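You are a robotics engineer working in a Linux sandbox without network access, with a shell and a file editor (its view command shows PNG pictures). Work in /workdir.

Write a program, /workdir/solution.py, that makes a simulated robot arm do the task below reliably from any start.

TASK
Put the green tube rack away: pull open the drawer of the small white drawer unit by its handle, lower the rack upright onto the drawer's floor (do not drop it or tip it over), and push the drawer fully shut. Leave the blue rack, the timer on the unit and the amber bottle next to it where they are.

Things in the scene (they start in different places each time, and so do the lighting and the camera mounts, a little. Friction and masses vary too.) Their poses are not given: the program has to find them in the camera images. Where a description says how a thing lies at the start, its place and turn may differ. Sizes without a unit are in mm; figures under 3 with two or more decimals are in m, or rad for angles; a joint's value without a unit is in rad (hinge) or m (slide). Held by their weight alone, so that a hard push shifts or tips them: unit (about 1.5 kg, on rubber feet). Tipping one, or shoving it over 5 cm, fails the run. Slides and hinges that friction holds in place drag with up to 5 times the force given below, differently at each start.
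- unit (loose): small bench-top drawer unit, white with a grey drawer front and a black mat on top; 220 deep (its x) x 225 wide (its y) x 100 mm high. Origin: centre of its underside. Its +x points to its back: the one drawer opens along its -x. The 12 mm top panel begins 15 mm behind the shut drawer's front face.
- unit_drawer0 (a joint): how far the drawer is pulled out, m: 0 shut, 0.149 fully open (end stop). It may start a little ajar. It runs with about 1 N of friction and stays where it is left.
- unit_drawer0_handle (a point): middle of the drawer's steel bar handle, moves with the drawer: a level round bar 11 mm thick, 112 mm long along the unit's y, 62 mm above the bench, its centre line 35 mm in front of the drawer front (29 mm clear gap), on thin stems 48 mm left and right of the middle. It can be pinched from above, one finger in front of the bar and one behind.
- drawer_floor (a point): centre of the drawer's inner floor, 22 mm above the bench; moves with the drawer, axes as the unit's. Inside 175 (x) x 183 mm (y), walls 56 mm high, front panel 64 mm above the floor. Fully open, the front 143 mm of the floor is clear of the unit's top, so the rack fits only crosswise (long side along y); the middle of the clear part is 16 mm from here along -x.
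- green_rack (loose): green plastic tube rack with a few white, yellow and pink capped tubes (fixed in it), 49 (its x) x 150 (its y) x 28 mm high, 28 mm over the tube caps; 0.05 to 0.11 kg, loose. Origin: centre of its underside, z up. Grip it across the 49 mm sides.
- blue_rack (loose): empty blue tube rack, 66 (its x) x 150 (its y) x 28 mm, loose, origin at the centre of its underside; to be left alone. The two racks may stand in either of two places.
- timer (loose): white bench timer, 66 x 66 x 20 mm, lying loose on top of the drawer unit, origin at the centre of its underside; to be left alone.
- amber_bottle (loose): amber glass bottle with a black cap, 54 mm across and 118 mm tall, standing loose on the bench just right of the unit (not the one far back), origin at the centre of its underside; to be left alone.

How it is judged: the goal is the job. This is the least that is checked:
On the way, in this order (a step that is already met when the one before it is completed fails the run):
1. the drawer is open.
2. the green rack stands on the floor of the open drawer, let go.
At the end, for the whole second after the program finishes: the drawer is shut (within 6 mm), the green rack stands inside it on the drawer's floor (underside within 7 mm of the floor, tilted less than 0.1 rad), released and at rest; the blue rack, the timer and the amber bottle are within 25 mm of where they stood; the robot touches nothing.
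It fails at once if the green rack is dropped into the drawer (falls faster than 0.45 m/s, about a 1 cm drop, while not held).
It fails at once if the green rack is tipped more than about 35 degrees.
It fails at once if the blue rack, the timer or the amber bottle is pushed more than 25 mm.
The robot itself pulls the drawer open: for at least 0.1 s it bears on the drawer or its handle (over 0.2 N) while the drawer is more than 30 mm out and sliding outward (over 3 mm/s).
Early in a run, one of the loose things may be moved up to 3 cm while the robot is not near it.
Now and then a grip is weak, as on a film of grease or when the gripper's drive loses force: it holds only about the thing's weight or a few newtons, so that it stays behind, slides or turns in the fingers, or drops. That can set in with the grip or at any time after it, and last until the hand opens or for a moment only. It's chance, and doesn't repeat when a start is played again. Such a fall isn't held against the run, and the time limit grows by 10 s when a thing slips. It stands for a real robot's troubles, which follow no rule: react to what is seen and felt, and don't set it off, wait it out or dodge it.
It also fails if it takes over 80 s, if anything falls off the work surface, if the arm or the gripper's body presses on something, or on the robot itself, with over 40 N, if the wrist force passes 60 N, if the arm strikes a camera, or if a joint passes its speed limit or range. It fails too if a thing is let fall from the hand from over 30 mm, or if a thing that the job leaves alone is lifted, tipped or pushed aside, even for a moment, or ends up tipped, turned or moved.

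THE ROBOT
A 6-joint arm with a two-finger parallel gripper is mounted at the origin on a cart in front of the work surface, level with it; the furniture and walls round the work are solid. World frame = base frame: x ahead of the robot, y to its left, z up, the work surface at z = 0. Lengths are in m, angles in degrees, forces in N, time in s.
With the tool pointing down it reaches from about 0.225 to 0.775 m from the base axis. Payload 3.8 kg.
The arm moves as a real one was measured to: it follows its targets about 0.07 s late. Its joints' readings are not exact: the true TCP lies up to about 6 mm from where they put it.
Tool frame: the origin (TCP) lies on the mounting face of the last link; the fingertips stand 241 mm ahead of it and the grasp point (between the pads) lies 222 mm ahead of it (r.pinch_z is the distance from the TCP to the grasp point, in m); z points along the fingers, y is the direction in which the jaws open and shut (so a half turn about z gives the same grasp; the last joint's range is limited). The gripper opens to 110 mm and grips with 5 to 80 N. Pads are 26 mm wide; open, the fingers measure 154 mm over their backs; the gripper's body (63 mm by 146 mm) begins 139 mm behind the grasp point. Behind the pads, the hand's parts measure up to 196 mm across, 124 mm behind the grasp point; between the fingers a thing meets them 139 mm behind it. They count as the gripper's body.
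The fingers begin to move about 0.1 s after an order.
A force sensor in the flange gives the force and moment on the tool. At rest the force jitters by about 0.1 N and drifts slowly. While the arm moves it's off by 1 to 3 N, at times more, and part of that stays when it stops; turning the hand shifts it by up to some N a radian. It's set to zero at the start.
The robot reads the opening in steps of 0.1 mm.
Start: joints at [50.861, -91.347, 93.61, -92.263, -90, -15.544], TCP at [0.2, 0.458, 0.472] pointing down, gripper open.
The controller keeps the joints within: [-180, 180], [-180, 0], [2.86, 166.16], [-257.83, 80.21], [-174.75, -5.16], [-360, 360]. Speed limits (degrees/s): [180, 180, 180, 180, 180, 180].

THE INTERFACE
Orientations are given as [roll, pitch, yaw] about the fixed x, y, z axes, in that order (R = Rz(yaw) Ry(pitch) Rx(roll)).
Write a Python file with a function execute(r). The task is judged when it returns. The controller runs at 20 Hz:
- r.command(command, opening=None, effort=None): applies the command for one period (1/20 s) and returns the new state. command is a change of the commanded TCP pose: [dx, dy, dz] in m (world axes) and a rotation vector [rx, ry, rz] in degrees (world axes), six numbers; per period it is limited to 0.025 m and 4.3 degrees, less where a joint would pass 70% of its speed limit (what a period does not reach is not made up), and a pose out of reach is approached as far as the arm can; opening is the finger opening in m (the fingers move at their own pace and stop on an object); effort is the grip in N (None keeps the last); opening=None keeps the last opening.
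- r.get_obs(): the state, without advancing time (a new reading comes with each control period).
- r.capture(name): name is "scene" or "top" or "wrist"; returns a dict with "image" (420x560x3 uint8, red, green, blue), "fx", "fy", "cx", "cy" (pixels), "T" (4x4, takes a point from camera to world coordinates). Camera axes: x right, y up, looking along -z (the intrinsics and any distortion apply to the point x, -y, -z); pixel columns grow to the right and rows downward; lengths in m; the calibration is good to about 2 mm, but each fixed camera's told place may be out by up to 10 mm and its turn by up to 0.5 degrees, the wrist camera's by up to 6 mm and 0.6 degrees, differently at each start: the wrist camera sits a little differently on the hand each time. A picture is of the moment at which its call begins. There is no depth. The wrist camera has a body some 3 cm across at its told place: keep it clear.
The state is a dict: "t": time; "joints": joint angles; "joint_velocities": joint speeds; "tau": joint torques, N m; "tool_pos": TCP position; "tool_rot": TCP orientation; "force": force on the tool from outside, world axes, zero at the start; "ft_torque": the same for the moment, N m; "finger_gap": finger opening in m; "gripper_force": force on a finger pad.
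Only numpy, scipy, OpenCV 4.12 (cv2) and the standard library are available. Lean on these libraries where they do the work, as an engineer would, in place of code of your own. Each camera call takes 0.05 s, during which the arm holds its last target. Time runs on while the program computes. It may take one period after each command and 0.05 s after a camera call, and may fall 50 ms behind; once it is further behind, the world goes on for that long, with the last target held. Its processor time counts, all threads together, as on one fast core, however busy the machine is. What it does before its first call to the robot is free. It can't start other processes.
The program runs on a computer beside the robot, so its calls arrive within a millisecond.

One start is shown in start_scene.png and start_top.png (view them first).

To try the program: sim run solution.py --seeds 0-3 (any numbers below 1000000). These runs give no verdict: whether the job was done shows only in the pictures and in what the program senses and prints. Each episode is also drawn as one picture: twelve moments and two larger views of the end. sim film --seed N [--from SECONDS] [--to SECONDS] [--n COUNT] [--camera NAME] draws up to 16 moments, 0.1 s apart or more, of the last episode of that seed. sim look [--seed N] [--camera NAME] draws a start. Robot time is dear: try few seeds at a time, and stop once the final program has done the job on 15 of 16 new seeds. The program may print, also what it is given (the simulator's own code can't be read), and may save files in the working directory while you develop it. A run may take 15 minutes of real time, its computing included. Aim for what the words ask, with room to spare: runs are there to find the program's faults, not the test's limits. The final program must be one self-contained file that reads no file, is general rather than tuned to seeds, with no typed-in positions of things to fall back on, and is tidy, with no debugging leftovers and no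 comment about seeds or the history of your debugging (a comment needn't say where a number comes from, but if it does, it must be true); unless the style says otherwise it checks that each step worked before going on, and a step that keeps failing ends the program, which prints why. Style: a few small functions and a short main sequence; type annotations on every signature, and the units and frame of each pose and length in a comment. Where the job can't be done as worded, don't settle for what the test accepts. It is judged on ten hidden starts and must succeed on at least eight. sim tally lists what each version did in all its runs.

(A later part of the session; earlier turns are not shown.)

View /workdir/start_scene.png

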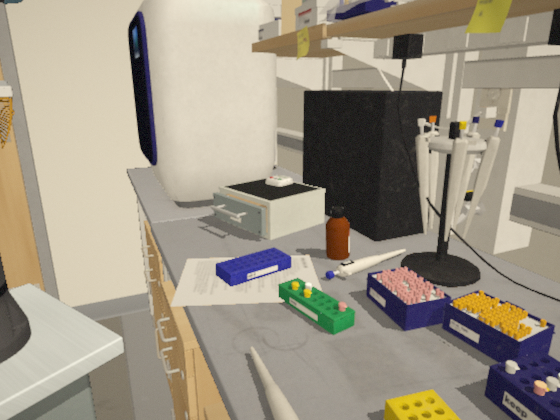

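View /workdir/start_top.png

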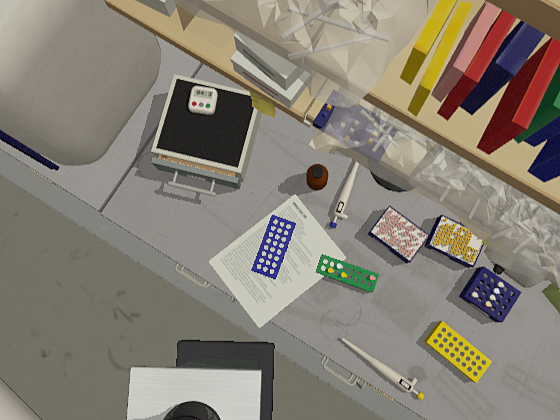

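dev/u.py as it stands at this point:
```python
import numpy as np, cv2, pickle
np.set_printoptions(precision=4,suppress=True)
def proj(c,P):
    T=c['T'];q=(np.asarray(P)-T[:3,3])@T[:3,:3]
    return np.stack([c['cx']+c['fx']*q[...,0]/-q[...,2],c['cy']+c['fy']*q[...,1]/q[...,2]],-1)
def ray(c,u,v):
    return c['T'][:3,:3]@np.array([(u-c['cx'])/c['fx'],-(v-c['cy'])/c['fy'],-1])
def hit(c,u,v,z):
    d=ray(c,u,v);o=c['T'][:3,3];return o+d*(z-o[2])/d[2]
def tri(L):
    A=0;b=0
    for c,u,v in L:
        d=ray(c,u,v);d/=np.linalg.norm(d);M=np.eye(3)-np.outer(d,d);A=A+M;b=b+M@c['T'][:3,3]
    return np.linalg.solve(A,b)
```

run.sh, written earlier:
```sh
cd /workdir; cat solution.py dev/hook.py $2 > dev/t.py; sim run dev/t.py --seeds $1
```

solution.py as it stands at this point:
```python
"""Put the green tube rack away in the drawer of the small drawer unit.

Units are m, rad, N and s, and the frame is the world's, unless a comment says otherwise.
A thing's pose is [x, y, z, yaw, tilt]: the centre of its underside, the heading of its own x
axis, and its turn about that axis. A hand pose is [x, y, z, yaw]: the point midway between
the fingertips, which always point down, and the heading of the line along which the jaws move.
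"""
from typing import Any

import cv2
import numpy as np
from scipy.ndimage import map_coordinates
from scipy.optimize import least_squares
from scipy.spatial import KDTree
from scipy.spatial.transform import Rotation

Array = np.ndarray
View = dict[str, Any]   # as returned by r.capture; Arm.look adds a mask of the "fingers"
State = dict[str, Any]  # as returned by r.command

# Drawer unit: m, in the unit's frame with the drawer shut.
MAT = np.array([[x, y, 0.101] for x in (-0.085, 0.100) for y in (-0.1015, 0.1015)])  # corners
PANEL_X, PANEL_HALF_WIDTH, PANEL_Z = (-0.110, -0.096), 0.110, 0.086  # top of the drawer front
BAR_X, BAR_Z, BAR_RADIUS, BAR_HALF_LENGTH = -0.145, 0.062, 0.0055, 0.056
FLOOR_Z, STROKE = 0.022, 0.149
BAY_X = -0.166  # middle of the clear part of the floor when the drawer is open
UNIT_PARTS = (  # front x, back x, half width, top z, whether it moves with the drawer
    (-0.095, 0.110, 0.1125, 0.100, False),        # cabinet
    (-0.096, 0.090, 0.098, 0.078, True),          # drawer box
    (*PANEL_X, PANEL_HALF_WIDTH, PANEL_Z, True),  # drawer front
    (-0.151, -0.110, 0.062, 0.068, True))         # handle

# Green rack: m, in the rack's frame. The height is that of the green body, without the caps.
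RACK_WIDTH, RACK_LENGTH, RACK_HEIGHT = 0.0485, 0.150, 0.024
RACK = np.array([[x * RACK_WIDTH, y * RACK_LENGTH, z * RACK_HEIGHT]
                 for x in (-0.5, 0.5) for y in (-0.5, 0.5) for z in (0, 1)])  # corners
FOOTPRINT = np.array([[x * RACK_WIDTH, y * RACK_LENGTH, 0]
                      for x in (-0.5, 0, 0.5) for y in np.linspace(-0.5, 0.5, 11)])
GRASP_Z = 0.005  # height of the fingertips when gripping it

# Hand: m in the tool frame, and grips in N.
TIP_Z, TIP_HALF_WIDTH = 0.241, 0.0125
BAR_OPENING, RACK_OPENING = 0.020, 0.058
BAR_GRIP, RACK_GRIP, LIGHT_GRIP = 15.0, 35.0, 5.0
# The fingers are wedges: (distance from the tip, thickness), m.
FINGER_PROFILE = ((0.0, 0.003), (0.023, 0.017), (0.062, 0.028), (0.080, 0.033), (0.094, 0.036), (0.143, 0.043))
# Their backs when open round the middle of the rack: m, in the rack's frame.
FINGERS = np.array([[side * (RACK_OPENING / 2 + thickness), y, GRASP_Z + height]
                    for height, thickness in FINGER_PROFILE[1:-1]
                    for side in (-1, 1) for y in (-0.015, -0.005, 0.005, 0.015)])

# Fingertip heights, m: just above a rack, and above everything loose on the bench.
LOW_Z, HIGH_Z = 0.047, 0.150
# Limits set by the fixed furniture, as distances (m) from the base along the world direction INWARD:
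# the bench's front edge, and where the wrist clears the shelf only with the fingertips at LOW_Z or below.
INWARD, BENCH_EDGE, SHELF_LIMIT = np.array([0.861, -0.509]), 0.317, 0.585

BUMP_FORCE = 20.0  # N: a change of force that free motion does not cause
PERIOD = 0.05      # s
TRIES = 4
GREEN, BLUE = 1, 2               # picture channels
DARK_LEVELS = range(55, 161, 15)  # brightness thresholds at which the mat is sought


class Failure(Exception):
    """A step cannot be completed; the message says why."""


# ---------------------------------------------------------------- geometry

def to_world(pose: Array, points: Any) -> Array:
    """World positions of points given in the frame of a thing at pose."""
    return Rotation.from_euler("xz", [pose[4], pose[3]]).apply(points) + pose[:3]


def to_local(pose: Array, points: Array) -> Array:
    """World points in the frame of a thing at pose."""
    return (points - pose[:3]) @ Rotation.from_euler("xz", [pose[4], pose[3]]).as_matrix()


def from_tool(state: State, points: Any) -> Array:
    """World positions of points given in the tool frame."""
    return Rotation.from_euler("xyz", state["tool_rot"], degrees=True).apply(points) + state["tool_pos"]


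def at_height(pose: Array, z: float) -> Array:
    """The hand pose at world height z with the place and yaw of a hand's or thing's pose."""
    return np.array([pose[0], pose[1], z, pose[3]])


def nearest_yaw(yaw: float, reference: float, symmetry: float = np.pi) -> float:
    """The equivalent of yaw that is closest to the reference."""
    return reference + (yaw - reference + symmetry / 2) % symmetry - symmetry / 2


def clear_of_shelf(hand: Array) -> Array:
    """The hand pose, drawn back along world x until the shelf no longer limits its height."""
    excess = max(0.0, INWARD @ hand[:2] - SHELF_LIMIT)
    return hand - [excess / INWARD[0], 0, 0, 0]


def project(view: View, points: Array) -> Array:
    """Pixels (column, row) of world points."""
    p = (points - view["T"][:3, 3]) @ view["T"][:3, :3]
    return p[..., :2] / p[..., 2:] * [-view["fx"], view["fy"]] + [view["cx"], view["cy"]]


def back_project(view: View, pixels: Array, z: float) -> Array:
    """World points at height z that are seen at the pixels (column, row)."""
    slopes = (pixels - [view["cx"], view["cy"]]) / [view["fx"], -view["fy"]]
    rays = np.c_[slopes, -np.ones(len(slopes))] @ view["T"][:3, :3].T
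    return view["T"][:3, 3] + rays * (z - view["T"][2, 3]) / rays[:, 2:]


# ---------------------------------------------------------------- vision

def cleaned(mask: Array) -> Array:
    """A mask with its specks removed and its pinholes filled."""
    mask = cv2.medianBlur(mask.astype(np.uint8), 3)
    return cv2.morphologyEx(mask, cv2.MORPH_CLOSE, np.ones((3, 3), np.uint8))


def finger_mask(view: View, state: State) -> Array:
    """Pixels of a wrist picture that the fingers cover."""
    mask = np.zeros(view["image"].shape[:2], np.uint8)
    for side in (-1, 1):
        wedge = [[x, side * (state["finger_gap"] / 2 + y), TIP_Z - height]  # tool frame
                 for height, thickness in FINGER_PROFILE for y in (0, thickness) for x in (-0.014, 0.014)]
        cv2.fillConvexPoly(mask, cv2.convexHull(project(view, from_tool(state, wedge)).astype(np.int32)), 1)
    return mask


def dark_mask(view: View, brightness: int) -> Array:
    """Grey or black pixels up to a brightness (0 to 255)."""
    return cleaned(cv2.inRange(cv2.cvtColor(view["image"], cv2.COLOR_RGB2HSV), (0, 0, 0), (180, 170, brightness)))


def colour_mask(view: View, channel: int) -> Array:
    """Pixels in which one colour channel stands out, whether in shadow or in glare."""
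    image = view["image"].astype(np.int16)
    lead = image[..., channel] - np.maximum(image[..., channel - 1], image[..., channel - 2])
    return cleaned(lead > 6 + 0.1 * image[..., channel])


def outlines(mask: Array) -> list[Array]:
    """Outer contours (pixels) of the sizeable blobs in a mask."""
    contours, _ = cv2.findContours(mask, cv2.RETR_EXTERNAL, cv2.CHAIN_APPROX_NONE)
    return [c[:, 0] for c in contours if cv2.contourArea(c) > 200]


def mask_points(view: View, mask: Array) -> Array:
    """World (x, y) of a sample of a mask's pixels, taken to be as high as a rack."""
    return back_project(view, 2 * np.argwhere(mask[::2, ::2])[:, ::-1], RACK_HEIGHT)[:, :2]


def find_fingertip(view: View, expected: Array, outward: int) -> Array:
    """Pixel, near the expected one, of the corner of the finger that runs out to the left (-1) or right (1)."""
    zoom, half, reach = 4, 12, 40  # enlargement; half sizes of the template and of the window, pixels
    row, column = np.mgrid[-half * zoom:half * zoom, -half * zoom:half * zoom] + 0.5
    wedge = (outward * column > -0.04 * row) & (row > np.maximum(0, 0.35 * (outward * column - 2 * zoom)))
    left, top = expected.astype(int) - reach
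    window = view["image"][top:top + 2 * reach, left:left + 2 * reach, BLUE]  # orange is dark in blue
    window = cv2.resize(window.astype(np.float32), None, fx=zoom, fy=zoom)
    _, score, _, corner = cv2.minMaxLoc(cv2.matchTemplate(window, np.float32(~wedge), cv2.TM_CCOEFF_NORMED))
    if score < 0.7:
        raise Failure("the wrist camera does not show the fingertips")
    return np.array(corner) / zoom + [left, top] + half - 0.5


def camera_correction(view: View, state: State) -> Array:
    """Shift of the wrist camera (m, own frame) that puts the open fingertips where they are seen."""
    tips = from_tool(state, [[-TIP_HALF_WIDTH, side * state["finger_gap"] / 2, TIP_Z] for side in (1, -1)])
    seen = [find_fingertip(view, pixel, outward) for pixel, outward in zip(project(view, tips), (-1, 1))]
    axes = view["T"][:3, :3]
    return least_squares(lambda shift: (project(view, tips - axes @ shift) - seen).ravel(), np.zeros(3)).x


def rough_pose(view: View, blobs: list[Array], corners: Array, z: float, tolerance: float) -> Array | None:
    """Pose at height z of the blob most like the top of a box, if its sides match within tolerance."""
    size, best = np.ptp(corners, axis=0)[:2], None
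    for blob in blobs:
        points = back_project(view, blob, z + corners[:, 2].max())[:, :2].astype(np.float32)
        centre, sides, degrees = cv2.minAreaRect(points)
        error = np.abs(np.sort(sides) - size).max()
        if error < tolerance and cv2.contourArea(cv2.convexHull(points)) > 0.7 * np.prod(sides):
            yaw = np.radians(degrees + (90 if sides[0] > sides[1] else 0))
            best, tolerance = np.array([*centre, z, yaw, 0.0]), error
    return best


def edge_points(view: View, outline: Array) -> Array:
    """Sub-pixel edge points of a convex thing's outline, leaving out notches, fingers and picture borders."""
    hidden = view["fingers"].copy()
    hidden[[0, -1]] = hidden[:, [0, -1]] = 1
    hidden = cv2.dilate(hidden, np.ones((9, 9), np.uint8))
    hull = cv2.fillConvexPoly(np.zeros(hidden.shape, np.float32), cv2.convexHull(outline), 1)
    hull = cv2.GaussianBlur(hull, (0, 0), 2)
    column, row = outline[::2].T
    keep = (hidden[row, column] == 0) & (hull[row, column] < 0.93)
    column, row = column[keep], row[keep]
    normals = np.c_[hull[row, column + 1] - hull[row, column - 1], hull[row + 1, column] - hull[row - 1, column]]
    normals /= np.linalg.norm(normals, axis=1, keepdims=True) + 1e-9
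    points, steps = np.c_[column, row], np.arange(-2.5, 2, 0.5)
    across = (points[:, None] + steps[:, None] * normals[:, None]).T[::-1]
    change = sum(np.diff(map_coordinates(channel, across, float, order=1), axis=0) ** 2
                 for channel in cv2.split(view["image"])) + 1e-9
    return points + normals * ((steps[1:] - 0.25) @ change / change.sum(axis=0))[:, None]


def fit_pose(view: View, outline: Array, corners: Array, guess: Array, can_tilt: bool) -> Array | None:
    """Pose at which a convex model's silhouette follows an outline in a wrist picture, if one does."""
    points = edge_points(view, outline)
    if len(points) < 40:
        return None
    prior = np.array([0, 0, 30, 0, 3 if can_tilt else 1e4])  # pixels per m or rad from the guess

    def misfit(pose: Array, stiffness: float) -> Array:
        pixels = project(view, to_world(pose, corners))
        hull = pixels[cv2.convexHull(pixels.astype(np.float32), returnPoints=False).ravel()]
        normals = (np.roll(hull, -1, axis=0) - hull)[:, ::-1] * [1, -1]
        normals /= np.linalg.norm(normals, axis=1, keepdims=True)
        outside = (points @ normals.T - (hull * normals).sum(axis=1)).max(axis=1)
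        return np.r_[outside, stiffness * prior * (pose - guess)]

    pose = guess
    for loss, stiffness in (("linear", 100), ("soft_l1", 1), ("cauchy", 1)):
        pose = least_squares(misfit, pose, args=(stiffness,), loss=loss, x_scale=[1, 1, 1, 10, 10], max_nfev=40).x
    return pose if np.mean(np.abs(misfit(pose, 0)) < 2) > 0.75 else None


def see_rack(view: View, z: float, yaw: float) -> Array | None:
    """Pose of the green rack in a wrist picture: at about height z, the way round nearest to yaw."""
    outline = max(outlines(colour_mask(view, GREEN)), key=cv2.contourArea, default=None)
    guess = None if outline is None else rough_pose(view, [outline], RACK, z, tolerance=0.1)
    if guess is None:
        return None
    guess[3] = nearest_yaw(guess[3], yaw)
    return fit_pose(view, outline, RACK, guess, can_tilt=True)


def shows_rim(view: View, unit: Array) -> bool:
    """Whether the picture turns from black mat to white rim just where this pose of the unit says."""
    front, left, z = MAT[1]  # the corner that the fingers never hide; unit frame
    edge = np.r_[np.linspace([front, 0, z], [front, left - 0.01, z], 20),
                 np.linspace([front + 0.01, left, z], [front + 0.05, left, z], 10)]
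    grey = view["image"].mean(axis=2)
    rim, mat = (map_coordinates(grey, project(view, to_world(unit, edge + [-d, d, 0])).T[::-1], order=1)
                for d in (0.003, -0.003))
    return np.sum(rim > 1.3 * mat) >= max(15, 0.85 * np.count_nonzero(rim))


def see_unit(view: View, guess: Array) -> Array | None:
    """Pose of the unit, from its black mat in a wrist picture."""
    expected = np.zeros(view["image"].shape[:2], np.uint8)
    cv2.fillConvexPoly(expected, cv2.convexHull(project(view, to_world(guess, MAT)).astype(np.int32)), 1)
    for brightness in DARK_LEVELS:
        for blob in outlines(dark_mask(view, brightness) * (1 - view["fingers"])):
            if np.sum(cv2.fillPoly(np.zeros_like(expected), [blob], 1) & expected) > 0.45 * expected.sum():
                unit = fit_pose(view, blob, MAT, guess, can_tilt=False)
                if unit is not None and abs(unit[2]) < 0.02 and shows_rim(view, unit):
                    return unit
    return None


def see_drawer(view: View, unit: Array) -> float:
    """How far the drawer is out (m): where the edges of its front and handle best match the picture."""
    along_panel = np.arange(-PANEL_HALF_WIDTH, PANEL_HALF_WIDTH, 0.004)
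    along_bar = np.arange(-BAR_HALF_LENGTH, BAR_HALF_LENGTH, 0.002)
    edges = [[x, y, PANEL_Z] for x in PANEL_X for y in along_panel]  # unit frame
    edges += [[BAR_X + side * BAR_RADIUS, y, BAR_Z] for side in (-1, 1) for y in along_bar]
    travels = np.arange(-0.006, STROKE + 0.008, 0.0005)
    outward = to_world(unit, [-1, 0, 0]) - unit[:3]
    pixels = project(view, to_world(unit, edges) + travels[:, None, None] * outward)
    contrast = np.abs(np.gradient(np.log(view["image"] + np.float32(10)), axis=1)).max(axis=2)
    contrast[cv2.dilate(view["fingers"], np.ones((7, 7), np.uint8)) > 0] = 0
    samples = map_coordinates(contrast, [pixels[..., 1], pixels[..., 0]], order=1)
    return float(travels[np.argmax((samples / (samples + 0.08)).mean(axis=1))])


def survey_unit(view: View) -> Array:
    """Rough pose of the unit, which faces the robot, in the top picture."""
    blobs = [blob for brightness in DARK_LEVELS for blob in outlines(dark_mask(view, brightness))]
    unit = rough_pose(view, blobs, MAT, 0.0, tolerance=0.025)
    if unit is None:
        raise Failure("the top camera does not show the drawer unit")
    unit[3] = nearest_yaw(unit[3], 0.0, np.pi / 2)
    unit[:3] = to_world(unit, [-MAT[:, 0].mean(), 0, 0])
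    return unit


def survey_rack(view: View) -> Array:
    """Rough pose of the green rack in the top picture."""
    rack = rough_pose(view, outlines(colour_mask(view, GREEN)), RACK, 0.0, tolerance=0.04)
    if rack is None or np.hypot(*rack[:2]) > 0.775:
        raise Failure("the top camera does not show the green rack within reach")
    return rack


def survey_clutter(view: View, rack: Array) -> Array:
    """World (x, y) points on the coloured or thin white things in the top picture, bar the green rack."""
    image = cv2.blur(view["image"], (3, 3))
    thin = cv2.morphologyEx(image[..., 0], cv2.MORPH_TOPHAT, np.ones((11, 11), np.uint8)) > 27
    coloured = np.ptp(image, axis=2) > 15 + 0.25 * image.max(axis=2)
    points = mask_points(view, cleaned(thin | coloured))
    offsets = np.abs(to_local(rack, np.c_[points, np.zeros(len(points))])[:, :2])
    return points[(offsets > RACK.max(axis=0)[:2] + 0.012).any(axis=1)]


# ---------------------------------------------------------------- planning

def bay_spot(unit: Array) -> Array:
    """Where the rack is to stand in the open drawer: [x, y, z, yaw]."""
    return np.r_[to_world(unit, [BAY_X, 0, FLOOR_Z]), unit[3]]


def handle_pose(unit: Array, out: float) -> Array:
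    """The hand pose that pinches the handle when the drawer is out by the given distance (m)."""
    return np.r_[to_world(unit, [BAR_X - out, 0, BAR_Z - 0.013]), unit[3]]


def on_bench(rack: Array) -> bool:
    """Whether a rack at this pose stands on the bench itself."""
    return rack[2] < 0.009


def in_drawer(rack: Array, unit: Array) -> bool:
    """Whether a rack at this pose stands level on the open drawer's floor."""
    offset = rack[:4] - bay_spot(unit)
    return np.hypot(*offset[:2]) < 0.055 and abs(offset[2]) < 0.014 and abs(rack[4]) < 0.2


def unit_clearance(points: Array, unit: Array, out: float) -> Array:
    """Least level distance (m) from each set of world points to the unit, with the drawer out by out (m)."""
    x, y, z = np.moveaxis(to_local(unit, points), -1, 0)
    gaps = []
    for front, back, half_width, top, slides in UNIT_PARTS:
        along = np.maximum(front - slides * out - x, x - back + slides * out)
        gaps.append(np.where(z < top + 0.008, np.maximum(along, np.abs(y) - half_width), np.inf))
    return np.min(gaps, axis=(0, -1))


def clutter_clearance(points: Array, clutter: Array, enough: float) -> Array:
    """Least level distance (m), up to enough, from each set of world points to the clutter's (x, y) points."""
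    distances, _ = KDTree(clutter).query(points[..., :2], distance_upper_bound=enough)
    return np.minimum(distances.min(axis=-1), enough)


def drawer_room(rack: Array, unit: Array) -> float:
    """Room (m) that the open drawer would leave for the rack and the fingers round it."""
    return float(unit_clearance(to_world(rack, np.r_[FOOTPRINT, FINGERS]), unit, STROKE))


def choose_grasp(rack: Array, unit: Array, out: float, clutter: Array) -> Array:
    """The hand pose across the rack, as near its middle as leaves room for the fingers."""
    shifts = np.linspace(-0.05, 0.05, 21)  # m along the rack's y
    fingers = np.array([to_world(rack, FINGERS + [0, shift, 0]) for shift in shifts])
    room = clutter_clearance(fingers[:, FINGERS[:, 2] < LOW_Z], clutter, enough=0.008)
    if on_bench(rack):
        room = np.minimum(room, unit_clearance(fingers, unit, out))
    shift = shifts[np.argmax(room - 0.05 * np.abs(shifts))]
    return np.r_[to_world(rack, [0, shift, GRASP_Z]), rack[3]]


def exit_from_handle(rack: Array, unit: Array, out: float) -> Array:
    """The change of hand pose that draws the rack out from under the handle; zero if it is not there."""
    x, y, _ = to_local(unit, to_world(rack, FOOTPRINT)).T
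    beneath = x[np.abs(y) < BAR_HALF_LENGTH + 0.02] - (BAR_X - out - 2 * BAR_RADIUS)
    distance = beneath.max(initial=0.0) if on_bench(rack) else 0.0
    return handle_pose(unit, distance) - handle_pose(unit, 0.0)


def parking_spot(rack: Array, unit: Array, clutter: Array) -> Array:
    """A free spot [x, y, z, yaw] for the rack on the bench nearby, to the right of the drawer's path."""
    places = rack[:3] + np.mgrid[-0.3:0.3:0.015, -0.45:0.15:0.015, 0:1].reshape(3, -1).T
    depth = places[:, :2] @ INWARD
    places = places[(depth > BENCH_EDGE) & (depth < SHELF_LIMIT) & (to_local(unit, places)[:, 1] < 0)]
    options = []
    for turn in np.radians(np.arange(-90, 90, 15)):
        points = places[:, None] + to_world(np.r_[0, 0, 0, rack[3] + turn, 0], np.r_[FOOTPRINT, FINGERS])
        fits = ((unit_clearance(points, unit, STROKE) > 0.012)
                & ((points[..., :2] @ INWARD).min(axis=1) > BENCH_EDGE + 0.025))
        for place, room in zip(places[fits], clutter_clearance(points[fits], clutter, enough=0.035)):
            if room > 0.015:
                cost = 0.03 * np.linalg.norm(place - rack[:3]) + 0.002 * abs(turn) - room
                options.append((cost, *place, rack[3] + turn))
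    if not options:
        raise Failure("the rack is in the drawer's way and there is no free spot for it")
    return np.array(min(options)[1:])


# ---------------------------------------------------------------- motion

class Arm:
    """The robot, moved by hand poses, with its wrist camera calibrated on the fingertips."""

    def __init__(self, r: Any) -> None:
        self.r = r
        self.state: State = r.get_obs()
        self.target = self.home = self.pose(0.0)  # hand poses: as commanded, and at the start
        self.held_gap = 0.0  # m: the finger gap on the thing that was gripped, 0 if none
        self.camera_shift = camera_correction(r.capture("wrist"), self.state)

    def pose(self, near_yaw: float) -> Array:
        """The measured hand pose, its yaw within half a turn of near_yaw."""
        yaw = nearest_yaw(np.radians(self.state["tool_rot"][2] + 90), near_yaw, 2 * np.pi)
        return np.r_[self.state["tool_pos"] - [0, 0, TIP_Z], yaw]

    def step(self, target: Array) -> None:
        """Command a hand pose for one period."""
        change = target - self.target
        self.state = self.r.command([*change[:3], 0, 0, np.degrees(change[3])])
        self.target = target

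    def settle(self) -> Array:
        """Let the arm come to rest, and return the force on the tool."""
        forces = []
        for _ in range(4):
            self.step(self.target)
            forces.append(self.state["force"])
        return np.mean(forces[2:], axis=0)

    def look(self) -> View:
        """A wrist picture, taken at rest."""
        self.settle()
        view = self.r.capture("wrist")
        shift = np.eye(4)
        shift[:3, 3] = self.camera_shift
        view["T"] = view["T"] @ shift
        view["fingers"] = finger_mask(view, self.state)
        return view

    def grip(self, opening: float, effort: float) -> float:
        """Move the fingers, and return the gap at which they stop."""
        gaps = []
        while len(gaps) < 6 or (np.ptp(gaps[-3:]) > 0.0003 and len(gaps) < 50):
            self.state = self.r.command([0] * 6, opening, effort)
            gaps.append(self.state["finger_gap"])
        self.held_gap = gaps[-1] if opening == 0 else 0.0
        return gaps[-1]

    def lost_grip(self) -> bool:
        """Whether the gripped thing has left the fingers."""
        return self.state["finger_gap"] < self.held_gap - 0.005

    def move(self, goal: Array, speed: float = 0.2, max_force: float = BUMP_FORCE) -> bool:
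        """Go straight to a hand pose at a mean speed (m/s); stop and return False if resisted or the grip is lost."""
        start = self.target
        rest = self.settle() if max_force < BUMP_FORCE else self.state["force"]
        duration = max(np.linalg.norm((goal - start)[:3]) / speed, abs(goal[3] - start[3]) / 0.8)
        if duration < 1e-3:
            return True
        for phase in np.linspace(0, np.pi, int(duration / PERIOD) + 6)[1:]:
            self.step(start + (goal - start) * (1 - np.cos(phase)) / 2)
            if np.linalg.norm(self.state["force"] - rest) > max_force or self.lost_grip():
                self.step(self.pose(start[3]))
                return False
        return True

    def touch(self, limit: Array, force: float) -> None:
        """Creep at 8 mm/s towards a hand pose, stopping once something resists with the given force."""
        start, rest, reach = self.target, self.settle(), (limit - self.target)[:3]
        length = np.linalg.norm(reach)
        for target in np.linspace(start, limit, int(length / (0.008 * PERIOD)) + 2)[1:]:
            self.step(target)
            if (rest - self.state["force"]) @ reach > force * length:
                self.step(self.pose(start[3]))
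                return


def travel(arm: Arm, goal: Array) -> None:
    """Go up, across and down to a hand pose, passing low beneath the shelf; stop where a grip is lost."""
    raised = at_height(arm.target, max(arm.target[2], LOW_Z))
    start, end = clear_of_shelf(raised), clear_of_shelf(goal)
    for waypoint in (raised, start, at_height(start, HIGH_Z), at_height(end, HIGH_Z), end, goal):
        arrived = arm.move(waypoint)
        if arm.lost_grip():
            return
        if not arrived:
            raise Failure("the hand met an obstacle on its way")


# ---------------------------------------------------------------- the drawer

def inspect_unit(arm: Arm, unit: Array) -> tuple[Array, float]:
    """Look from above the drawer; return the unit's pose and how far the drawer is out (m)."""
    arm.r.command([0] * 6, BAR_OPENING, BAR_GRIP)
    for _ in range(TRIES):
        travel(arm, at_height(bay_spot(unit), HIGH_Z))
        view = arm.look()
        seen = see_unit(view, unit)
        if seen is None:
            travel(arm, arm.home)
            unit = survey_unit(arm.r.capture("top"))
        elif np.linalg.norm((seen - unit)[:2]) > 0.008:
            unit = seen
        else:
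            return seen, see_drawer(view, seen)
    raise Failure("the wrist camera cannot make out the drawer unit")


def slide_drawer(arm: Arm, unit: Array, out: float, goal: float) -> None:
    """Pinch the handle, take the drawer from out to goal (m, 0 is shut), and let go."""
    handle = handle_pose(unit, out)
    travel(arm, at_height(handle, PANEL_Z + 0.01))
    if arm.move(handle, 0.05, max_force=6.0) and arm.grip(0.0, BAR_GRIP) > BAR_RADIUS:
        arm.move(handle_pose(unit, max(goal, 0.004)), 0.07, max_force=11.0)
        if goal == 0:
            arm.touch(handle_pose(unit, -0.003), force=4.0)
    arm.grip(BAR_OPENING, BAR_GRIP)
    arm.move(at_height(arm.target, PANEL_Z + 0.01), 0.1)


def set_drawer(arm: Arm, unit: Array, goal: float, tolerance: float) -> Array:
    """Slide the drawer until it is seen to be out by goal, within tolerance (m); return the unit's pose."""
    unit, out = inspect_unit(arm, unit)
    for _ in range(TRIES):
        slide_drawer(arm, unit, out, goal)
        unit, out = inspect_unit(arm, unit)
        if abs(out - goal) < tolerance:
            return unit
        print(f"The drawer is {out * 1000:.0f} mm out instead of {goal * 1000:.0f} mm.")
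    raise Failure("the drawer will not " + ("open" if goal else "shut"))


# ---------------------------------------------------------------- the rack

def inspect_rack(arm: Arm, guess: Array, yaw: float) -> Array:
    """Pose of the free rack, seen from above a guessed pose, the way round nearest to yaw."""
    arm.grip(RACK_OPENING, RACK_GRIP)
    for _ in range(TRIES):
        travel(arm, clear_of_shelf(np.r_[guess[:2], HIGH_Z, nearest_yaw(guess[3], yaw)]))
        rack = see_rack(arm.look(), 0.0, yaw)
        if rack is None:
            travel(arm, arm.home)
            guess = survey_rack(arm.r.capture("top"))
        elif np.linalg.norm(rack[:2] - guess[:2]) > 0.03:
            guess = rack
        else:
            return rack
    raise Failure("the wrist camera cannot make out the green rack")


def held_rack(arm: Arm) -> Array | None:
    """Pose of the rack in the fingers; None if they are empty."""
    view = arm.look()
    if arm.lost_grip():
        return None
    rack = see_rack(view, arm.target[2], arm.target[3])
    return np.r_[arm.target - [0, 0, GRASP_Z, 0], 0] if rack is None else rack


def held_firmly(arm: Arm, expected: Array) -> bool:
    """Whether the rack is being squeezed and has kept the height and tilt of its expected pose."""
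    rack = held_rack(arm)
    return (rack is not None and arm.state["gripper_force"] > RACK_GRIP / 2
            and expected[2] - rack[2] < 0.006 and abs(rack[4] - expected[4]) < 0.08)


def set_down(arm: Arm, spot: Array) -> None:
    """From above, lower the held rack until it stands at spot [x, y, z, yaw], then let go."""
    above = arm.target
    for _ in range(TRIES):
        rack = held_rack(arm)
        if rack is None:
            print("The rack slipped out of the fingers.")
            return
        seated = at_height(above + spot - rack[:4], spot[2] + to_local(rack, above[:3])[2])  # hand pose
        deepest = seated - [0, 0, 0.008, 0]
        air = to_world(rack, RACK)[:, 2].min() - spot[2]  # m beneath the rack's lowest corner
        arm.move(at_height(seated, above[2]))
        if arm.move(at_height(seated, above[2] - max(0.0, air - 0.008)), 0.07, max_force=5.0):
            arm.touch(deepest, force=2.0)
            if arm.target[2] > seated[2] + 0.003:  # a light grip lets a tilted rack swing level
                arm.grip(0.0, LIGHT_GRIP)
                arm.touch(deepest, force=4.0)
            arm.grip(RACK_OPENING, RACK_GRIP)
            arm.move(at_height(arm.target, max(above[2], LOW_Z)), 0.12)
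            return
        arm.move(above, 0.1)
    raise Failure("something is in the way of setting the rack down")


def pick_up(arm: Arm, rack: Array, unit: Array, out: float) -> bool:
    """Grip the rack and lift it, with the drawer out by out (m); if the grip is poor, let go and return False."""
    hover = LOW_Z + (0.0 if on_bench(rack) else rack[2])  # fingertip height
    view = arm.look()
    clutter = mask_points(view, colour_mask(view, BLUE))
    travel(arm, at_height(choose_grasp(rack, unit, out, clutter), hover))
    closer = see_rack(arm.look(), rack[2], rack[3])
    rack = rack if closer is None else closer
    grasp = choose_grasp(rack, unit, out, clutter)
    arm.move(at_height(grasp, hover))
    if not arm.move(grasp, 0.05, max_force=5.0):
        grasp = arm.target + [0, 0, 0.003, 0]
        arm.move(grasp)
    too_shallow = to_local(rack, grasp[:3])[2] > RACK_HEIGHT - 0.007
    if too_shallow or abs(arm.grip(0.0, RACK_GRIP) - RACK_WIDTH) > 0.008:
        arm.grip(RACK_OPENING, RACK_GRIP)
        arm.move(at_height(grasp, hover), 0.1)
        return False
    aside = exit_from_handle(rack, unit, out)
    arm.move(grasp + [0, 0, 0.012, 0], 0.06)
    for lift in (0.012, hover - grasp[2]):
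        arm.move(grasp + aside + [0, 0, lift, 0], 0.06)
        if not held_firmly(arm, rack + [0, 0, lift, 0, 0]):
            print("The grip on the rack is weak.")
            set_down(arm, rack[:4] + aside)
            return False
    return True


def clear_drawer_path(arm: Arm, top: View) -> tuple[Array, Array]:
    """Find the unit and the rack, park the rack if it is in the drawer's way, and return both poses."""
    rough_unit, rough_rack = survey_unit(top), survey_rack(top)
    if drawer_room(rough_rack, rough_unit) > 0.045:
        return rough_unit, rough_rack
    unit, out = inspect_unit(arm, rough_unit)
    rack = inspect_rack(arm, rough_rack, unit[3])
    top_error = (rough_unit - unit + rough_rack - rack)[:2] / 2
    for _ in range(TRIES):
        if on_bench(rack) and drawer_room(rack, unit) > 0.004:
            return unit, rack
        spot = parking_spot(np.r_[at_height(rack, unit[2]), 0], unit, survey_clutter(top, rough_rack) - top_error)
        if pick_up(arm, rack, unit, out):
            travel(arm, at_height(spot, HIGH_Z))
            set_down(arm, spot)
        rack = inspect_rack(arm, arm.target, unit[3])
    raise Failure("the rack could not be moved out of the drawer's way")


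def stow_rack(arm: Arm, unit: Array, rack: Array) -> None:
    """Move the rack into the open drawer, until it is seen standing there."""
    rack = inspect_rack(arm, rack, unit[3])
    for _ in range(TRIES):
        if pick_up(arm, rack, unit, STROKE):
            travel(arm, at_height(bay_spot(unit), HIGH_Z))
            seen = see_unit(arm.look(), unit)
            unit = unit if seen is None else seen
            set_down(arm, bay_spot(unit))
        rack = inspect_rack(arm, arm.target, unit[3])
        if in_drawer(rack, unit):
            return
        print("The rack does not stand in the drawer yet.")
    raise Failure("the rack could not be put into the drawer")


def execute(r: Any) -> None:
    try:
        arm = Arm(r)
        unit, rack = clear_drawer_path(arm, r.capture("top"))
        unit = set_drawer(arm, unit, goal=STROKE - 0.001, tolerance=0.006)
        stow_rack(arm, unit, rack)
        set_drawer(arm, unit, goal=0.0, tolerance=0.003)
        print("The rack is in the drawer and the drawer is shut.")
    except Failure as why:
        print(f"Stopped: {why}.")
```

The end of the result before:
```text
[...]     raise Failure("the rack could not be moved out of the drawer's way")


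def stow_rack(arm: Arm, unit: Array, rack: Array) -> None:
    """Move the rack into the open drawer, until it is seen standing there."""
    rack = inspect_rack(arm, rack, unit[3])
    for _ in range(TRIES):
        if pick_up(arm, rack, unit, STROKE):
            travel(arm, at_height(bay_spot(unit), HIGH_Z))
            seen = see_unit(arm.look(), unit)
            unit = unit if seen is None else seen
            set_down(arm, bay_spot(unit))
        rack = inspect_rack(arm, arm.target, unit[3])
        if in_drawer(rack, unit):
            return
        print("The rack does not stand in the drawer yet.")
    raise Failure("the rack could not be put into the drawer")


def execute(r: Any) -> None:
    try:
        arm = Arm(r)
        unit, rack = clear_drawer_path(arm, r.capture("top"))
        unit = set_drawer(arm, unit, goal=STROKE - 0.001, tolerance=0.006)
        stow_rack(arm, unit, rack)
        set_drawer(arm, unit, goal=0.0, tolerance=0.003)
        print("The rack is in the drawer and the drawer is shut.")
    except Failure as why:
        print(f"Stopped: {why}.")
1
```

```bash
cd /workdir; python3 - <<'E'
s=open('solution.py').read()
def rep(a,b):
    global s
    assert s.count(a)==1,(a,s.count(a));s=s.replace(a,b)
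rep('''    view = arm.look()
    if arm.lost_grip():
        return None
    rack = see_rack(view, arm.target[2], arm.target[3])
    return np.r_[arm.target - [0, 0, GRASP_Z, 0], 0] if rack is None else rack
''','''    for _ in range(TRIES):
        view = arm.look()
        if arm.lost_grip():
            return None
        rack = see_rack(view, arm.target[2], arm.target[3])
        if rack is not None and np.linalg.norm(rack[:3] - arm.target[:3]) < RACK_LENGTH / 2:
            return rack
    raise Failure("the wrist camera cannot make out the rack in the fingers")
''')
rep(" The height is that of the green body, without the caps."," The sizes are those of its green body as the camera sees it.")
rep("max_force=11.0","max_force=13.0")
rep('''GREEN, BLUE = 1, 2               #''','''GREEN, BLUE = 1, 2                #''')
rep("stop and return False if resisted or the grip is lost.","stop and return False on a bump or a lost grip.")
rep('''"""Move the fingers, and return the gap at which they stop."""''','''"""Move the fingers to an opening (m) with an effort (N), and return the gap (m) at which they stop."""''')
rep('''    top_error = (rough_unit - unit + rough_rack - rack)[:2] / 2
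''','''    top_error = (rough_unit - unit + rough_rack - rack)[:2] / 2  # m, world (x, y)
    clutter = survey_clutter(top, rough_rack) - top_error
''')
rep("unit, survey_clutter(top, rough_rack) - top_error)","unit, clutter)")
rep("> 0.045:\n","> 0.045:  # enough even if one of them is nudged\n")
open('solution.py','w').write(s)
E
python3 -m pyflakes solution.py; sim run solution.py --seeds 1000-1005
```

```text
seed 1000: ran (40.15 s)
  peaks (forces smoothed over 0.04 s; joint_speed as a share of its limit): {'wrist_N': 11.41, 'joint_speed': 0.26}
  printed:
    The rack is in the drawer and the drawer is shut.
seed 1001: stopped at 30.09 s: the arm or the gripper's body pressed on something with over 40 N (30.09 s)
  peaks (forces smoothed over 0.04 s; joint_speed as a share of its limit): {'wrist_N': 41.19, 'joint_speed': 0.36}
  printed:
    The drawer is 33 mm out instead of 148 mm.
    The drawer is 33 mm out instead of 148 mm.
seed 1002: ran (39.95 s)
  peaks (forces smoothed over 0.04 s; joint_speed as a share of its limit): {'wrist_N': 8.84, 'joint_speed': 0.24}
  printed:
    The rack is in the drawer and the drawer is shut.
seed 1003: ran (43.2 s)
  peaks (forces smoothed over 0.04 s; joint_speed as a share of its limit): {'wrist_N': 11.5, 'joint_speed': 0.26}
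  printed:
    The rack is in the drawer and the drawer is shut.
seed 1004: ran (41.2 s)
  peaks (forces smoothed over 0.04 s; joint_speed as a share of its limit): {'wrist_N': 8.86, 'joint_speed': 0.25}
  printed:
    The rack is in the drawer and the drawer is shut.
seed 1005: ran (40.65 s)
  peaks (forces smoothed over 0.04 s; joint_speed as a share of its limit): {'wrist_N': 10.75, 'joint_speed': 0.27}
  printed:
    The rack is in the drawer and the drawer is shut.
seed 1000 drawn, picture: /workdir/pics/film_22_1000.png
seed 1001 drawn, picture: /workdir/pics/film_22_1001.png
seed 1002 drawn, picture: /workdir/pics/film_22_1002.png
seed 1003 drawn, picture: /workdir/pics/film_22_1003.png
seed 1004 drawn, picture: /workdir/pics/film_22_1004.png
seed 1005 drawn, picture: /workdir/pics/film_22_1005.png
6 run
```

View /workdir/pics/film_22_1001.png

```bash
cd /workdir; cat > dev/stop.py <<'E'
def _fault(s,c,o,e):
    if s['t']>19: raise Failure('dev stop')
    return c,o,e
E
bash dev/run.sh 1001 dev/stop.py
```

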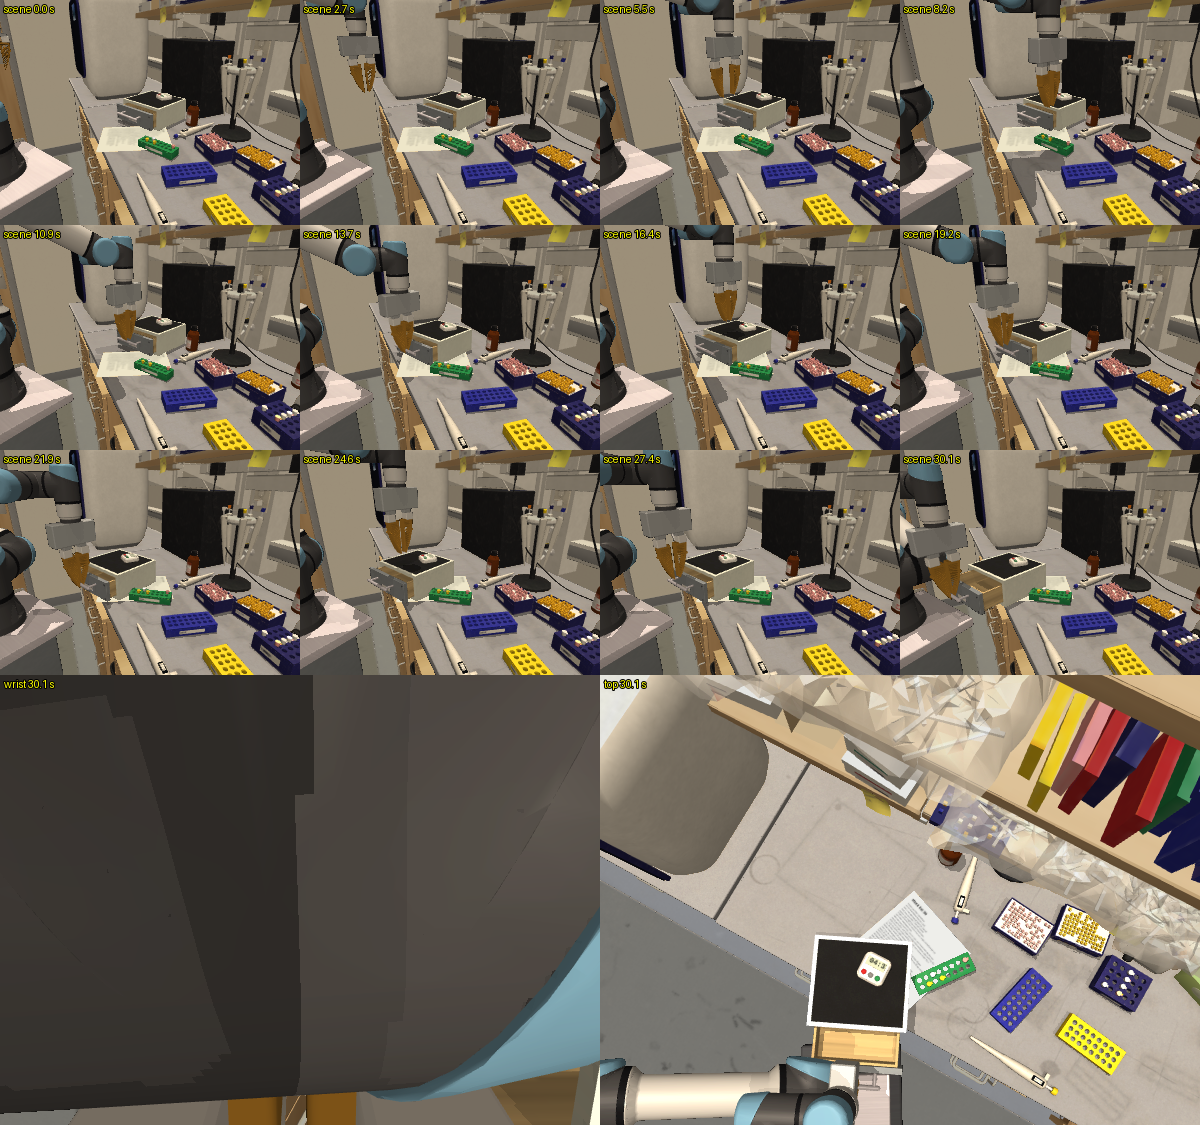

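```text
seed 1001: ran (20.35 s)
  peaks (forces smoothed over 0.04 s; joint_speed as a share of its limit): {'wrist_N': 6.33, 'joint_speed': 0.29}
  printed:
    0.1 camera_correction [-0.0032  0.0023  0.0015]
    0.1 survey_unit [ 0.6343 -0.1479  0.     -0.1375  0.    ]
    0.1 survey_rack [ 0.3919 -0.3286  0.      3.0821  0.    ]
    0.1 drawer_room 0.027485684977581734 tip [0.2001 0.4582 0.2314] dF 0.0 gf 0.0
    4.5 see_unit [ 0.6293 -0.1365 -0.0008 -0.1296  0.    ]
    5.0 see_unit [ 0.6291 -0.1364 -0.0007 -0.1293 -0.    ]
    5.0 see_drawer 0.028000000000000032
    7.2 see_rack [ 0.3991 -0.2931 -0.0023 -0.0537 -0.0327]
    7.8 see_rack [ 0.3989 -0.2937 -0.0032 -0.0538 -0.0373]
    7.8 drawer_room 0.007086809750140838 tip [ 0.3991 -0.293   0.15  ] dF 0.0 gf 0.0
    9.2 see_unit [ 0.6291 -0.1363 -0.0007 -0.1293 -0.    ]
    9.2 see_drawer 0.028000000000000032
    11.7 grip 0.008316 tip [ 0.4575 -0.114   0.0482] dF 2.7 gf 15.0
    13.8 move True tip [ 0.3391 -0.0986  0.0483] dF 9.4 gf 15.0
    16.6 see_unit [ 0.516  -0.1209 -0.0036 -0.126  -0.    ]
    17.6 see_unit [ 0.5154 -0.1208 -0.0008 -0.1249 -0.    ]
    17.6 see_drawer 0.032500000000000036
    The drawer is 33 mm out instead of 148 mm.
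    Stopped: dev stop.
    /workdir/dev/log/babe.pkl
seed 1001 drawn, picture: /workdir/pics/film_23_1001.png
1 run
```

```bash
cd /workdir/dev; python3 - <<'E'
from u import *
import glob
L=pickle.load(open('log/babe.pkl','rb'))
for s in L['states']:
    if 11.2<s['t']<14.4: print('%.2f'%s['t'],s['tool_pos']-[0,0,.241],s['force'].round(1),s['ft_torque'].round(2),'%.4f %.1f'%(s['finger_gap'],s['gripper_force']))
for f in glob.glob('log/*.pkl'):
    S=pickle.load(open(f,'rb'))['states'];g=np.array([s['finger_gap']<.012 and s['gripper_force']>5 for s in S]);e=np.flatnonzero(np.diff(g.astype(int)))
    for a,b in zip(e[::2],e[1::2]):
        d=S[b]['tool_pos']-S[a]['tool_pos'];d/=np.linalg.norm(d);F=np.array([s['force'] for s in S[a+10:a+38]]).mean(0)-np.mean([s['force'] for s in S[a-3:a]],0)
        print(f,'pull' if d[0]<0 else 'push','along %.1f side %.1f z %.1f'%(F@d,F@[-d[1],d[0],0],F[2]))
E
```

```text
11.25 [ 0.4576 -0.114   0.052 ] [-0.1 -0.5 -0.4] [ 0.03  0.02 -0.  ] 0.0201 0.0
11.30 [ 0.4576 -0.114   0.0505] [-0.3 -0.5 -0.5] [ 0.03  0.01 -0.  ] 0.0201 0.0
11.35 [ 0.4576 -0.114   0.0494] [-0.2 -0.7 -0.6] [ 0.02  0.02 -0.  ] 0.0201 0.0
11.40 [ 0.4576 -0.114   0.0487] [-0.2 -0.7 -0.3] [ 0.03  0.02 -0.  ] 0.0201 0.0
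11.45 [ 0.4576 -0.114   0.0483] [-0.4 -1.   0.3] [ 0.01  0.01 -0.  ] 0.0201 0.0
11.50 [ 0.4576 -0.114   0.0483] [-0.3 -1.1  0.6] [0.02 0.02 0.  ] 0.0201 0.0
11.55 [ 0.4576 -0.114   0.0483] [-0.1 -0.9  0.8] [ 0.03  0.04 -0.01] 0.0111 0.2
11.60 [ 0.4575 -0.114   0.0482] [-1.8 -0.6  2. ] [ 0.12  0.68 -0.04] 0.0083 15.0
11.65 [ 0.4575 -0.114   0.0483] [-2.  -0.6  1.7] [ 0.11  0.68 -0.04] 0.0083 15.0
11.70 [ 0.4575 -0.114   0.0482] [-1.9 -0.5  1.3] [ 0.1   0.67 -0.04] 0.0083 15.0
11.75 [ 0.4575 -0.114   0.0482] [-2.  -0.2  1.5] [ 0.11  0.67 -0.04] 0.0083 15.0
11.80 [ 0.4575 -0.114   0.0483] [-1.8 -0.5  1.8] [ 0.1   0.66 -0.03] 0.0083 15.0
11.85 [ 0.4575 -0.114   0.0483] [-1.8 -0.5  1.5] [ 0.11  0.66 -0.04] 0.0083 15.0
11.90 [ 0.4575 -0.114   0.0483] [-2.1 -0.4  1.6] [ 0.1   0.67 -0.03] 0.0083 15.0
11.95 [ 0.4575 -0.114   0.0483] [-1.3 -0.8  1.4] [ 0.09  0.5  -0.04] 0.0083 15.0
12.00 [ 0.4573 -0.114   0.0483] [ 1.3 -1.2 -0.3] [-0.04 -0.3  -0.04] 0.0083 15.0
12.05 [ 0.457  -0.114   0.0484] [ 5.5 -1.6 -3.3] [-0.27 -1.56 -0.03] 0.0083 15.0
12.10 [ 0.4561 -0.1138  0.0484] [ 4.9 -1.7 -2.9] [-0.26 -1.49 -0.04] 0.0083 15.0
12.15 [ 0.4549 -0.1137  0.0483] [ 4.3 -1.2 -4.1] [-0.23 -1.49 -0.04] 0.0083 15.0
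12.20 [ 0.4533 -0.1135  0.0483] [ 4.6 -1.  -4.5] [-0.2  -1.5  -0.03] 0.0083 15.0
12.25 [ 0.4513 -0.1132  0.0483] [ 4.8 -1.5 -4.2] [-0.19 -1.46 -0.03] 0.0083 15.0
12.30 [ 0.449  -0.1129  0.0483] [ 3.4 -1.9 -3.5] [-0.19 -1.36 -0.03] 0.0083 15.0
12.35 [ 0.4464 -0.1126  0.0483] [ 4.5 -1.6 -3.9] [-0.18 -1.38 -0.02] 0.0083 15.0
12.40 [ 0.4434 -0.1122  0.0483] [ 4.2 -1.7 -4.3] [-0.18 -1.38 -0.02] 0.0083 15.0
12.45 [ 0.4401 -0.1118  0.0483] [ 4.9 -0.6 -3.4] [-0.17 -1.37 -0.01] 0.0083 15.0
12.50 [ 0.4366 -0.1113  0.0483] [ 3.2 -1.1 -3.5] [-0.15 -1.35 -0.01] 0.0083 15.0
12.55 [ 0.4329 -0.1108  0.0483] [ 4.2 -1.6 -5. ] [-0.16 -1.35 -0.01] 0.0083 15.0
12.60 [ 0.4289 -0.1103  0.0483] [ 3.7 -1.6 -4.7] [-0.16 -1.34 -0.01] 0.0083 15.0
12.65 [ 0.4246 -0.1097  0.0483] [ 4.3 -1.3 -4.3] [-0.16 -1.31 -0.01] 0.0083 15.0
12.70 [ 0.4203 -0.1092  0.0483] [ 4.3 -1.9 -4.1] [-0.15 -1.3  -0.01] 0.0083 15.0
12.75 [ 0.4158 -0.1086  0.0483] [ 3.6 -1.1 -3.7] [-0.14 -1.29 -0.01] 0.0083 15.0
12.80 [ 0.4111 -0.108   0.0483] [ 2.5 -1.3 -3.9] [-0.13 -1.27 -0.01] 0.0083 15.0
12.85 [ 0.4064 -0.1074  0.0483] [ 3.4 -0.1 -3.8] [-0.13 -1.27 -0.01] 0.0083 15.0
12.90 [ 0.4017 -0.1067  0.0483] [ 4.5  0.3 -4.7] [-0.12 -1.27 -0.01] 0.0083 15.0
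12.95 [ 0.3969 -0.1061  0.0483] [ 5.3 -1.2 -3.9] [-0.13 -1.27 -0.  ] 0.0083 15.0
13.00 [ 0.3921 -0.1055  0.0483] [ 5.5 -1.1 -4.4] [-0.13 -1.26  0.  ] 0.0083 15.0
13.05 [ 0.3874 -0.1049  0.0483] [ 4.5 -0.9 -4.9] [-0.12 -1.25  0.01] 0.0083 15.0
13.10 [ 0.3827 -0.1043  0.0483] [ 3.8 -0.5 -4.9] [-0.12 -1.22  0.01] 0.0083 15.0
13.15 [ 0.3781 -0.1037  0.0483] [ 4.9 -0.2 -5.1] [-0.12 -1.22  0.  ] 0.0083 15.0
13.20 [ 0.3737 -0.1031  0.0483] [ 3.3 -0.8 -4.6] [-0.12 -1.21  0.01] 0.0083 15.0
13.25 [ 0.3694 -0.1026  0.0483] [ 3.1 -2.1 -4.8] [-0.12 -1.2   0.  ] 0.0083 15.0
13.30 [ 0.3653 -0.102   0.0483] [ 3.8 -0.9 -4.5] [-0.1  -1.18 -0.  ] 0.0083 15.0
13.35 [ 0.3615 -0.1015  0.0483] [ 3.  -1.4 -3.9] [-0.11 -1.16 -0.  ] 0.0083 15.0
13.40 [ 0.3578 -0.101   0.0483] [ 4.1 -0.9 -3.4] [-0.11 -1.16 -0.  ] 0.0083 15.0
13.45 [ 0.3544 -0.1006  0.0483] [ 3.6 -1.  -4.3] [-0.1  -1.15 -0.  ] 0.0083 15.0
13.50 [ 0.3513 -0.1002  0.0483] [ 3.5 -0.8 -5. ] [-0.1  -1.15  0.01] 0.0083 15.0
13.55 [ 0.3486 -0.0998  0.0483] [ 3.5 -0.4 -4.7] [-0.1  -1.15 -0.  ] 0.0083 15.0
13.60 [ 0.3461 -0.0995  0.0483] [ 4.2 -0.6 -4.5] [-0.1  -1.13 -0.  ] 0.0083 15.0
13.65 [ 0.344  -0.0992  0.0483] [ 4.3 -1.3 -4. ] [-0.1  -1.14  0.01] 0.0083 15.0
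13.70 [ 0.3422 -0.099   0.0483] [ 2.9 -1.4 -5. ] [-0.1  -1.12  0.  ] 0.0083 15.0
13.75 [ 0.3408 -0.0988  0.0483] [ 3.5 -0.7 -4.6] [-0.1  -1.16  0.  ] 0.0083 15.0
13.80 [ 0.3397 -0.0987  0.0483] [ 4.1 -0.5 -3.5] [-0.11 -1.19  0.01] 0.0083 15.0
13.85 [ 0.3391 -0.0986  0.0483] [ 4.1 -1.3 -4. ] [-0.11 -1.19  0.  ] 0.0083 15.0
13.90 [ 0.3388 -0.0986  0.0483] [ 4.4 -0.9 -4. ] [-0.13 -1.23  0.  ] 0.0083 15.0
13.95 [ 0.3387 -0.0985  0.0483] [ 4.4 -1.2 -3.9] [-0.15 -1.29 -0.01] 0.0083 15.0
14.00 [ 0.3386 -0.0986  0.0483] [ 0.8 -0.2 -0.4] [0.03 0.02 0.  ] 0.0149 0.0
14.05 [ 0.3386 -0.0986  0.0483] [ 0.1 -0.3  0.1] [0.03 0.01 0.  ] 0.0182 0.0
14.10 [ 0.3386 -0.0986  0.0483] [ 0.4 -0.1 -0.4] [0.03 0.01 0.  ] 0.0194 0.0
14.15 [ 0.3386 -0.0986  0.0483] [ 0.6 -0.3 -0.1] [0.03 0.02 0.  ] 0.0198 0.0
14.20 [ 0.3386 -0.0986  0.0483] [ 0.2 -0.3 -0.3] [ 0.04  0.01 -0.  ] 0.0199 0.0
14.25 [ 0.3386 -0.0986  0.0483] [ 0.2 -0.1 -0.3] [ 0.03  0.01 -0.  ] 0.0199 0.0
14.30 [ 0.3386 -0.0985  0.0484] [ 0.2 -0.4 -0.3] [ 0.04  0.02 -0.  ] 0.0199 0.0
14.35 [ 0.3386 -0.0985  0.0489] [ 0.3 -0.1 -0.8] [ 0.04  0.02 -0.  ] 0.0199 0.0
log/d8a1.pkl pull along -3.1 side 0.8 z -2.2
log/d8a1.pkl push along -3.0 side -0.0 z 1.6
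log/d245.pkl pull along -2.2 side 1.5 z -2.1
log/d245.pkl push along -2.4 side 2.0 z 1.8
log/3756.pkl pull along -2.6 side 0.0 z -2.2
log/3756.pkl push along -2.1 side -0.0 z 0.1
log/babe.pkl pull along -4.4 side -0.4 z -4.3
log/46b0.pkl pull along -2.0 side 1.3 z -2.2
log/46b0.pkl push along -2.9 side 1.7 z 0.7
log/a4b0.pkl pull along -1.8 side 0.5 z -2.0
log/a4b0.pkl push along -3.0 side 1.0 z 0.1
log/1af5.pkl pull along -2.2 side 2.4 z -2.3
log/1af5.pkl push along -3.0 side 2.5 z 0.5
log/17ad.pkl pull along -3.1 side 0.8 z -2.3
log/17ad.pkl push along -2.4 side 1.0 z 1.5
log/6797.pkl pull along -3.9 side 0.7 z -3.3
log/6797.pkl push along -4.1 side 0.6 z 2.5
log/56d7.pkl pull along -2.2 side 1.7 z -2.2
log/56d7.pkl push along -2.5 side 1.0 z 1.2
log/87ea.pkl pull along -1.9 side 0.7 z -1.9
log/87ea.pkl push along -3.0 side 0.7 z 1.2
log/95ab.pkl pull along -2.6 side -0.1 z -2.0
log/95ab.pkl push along -2.5 side 0.2 z 1.3
```

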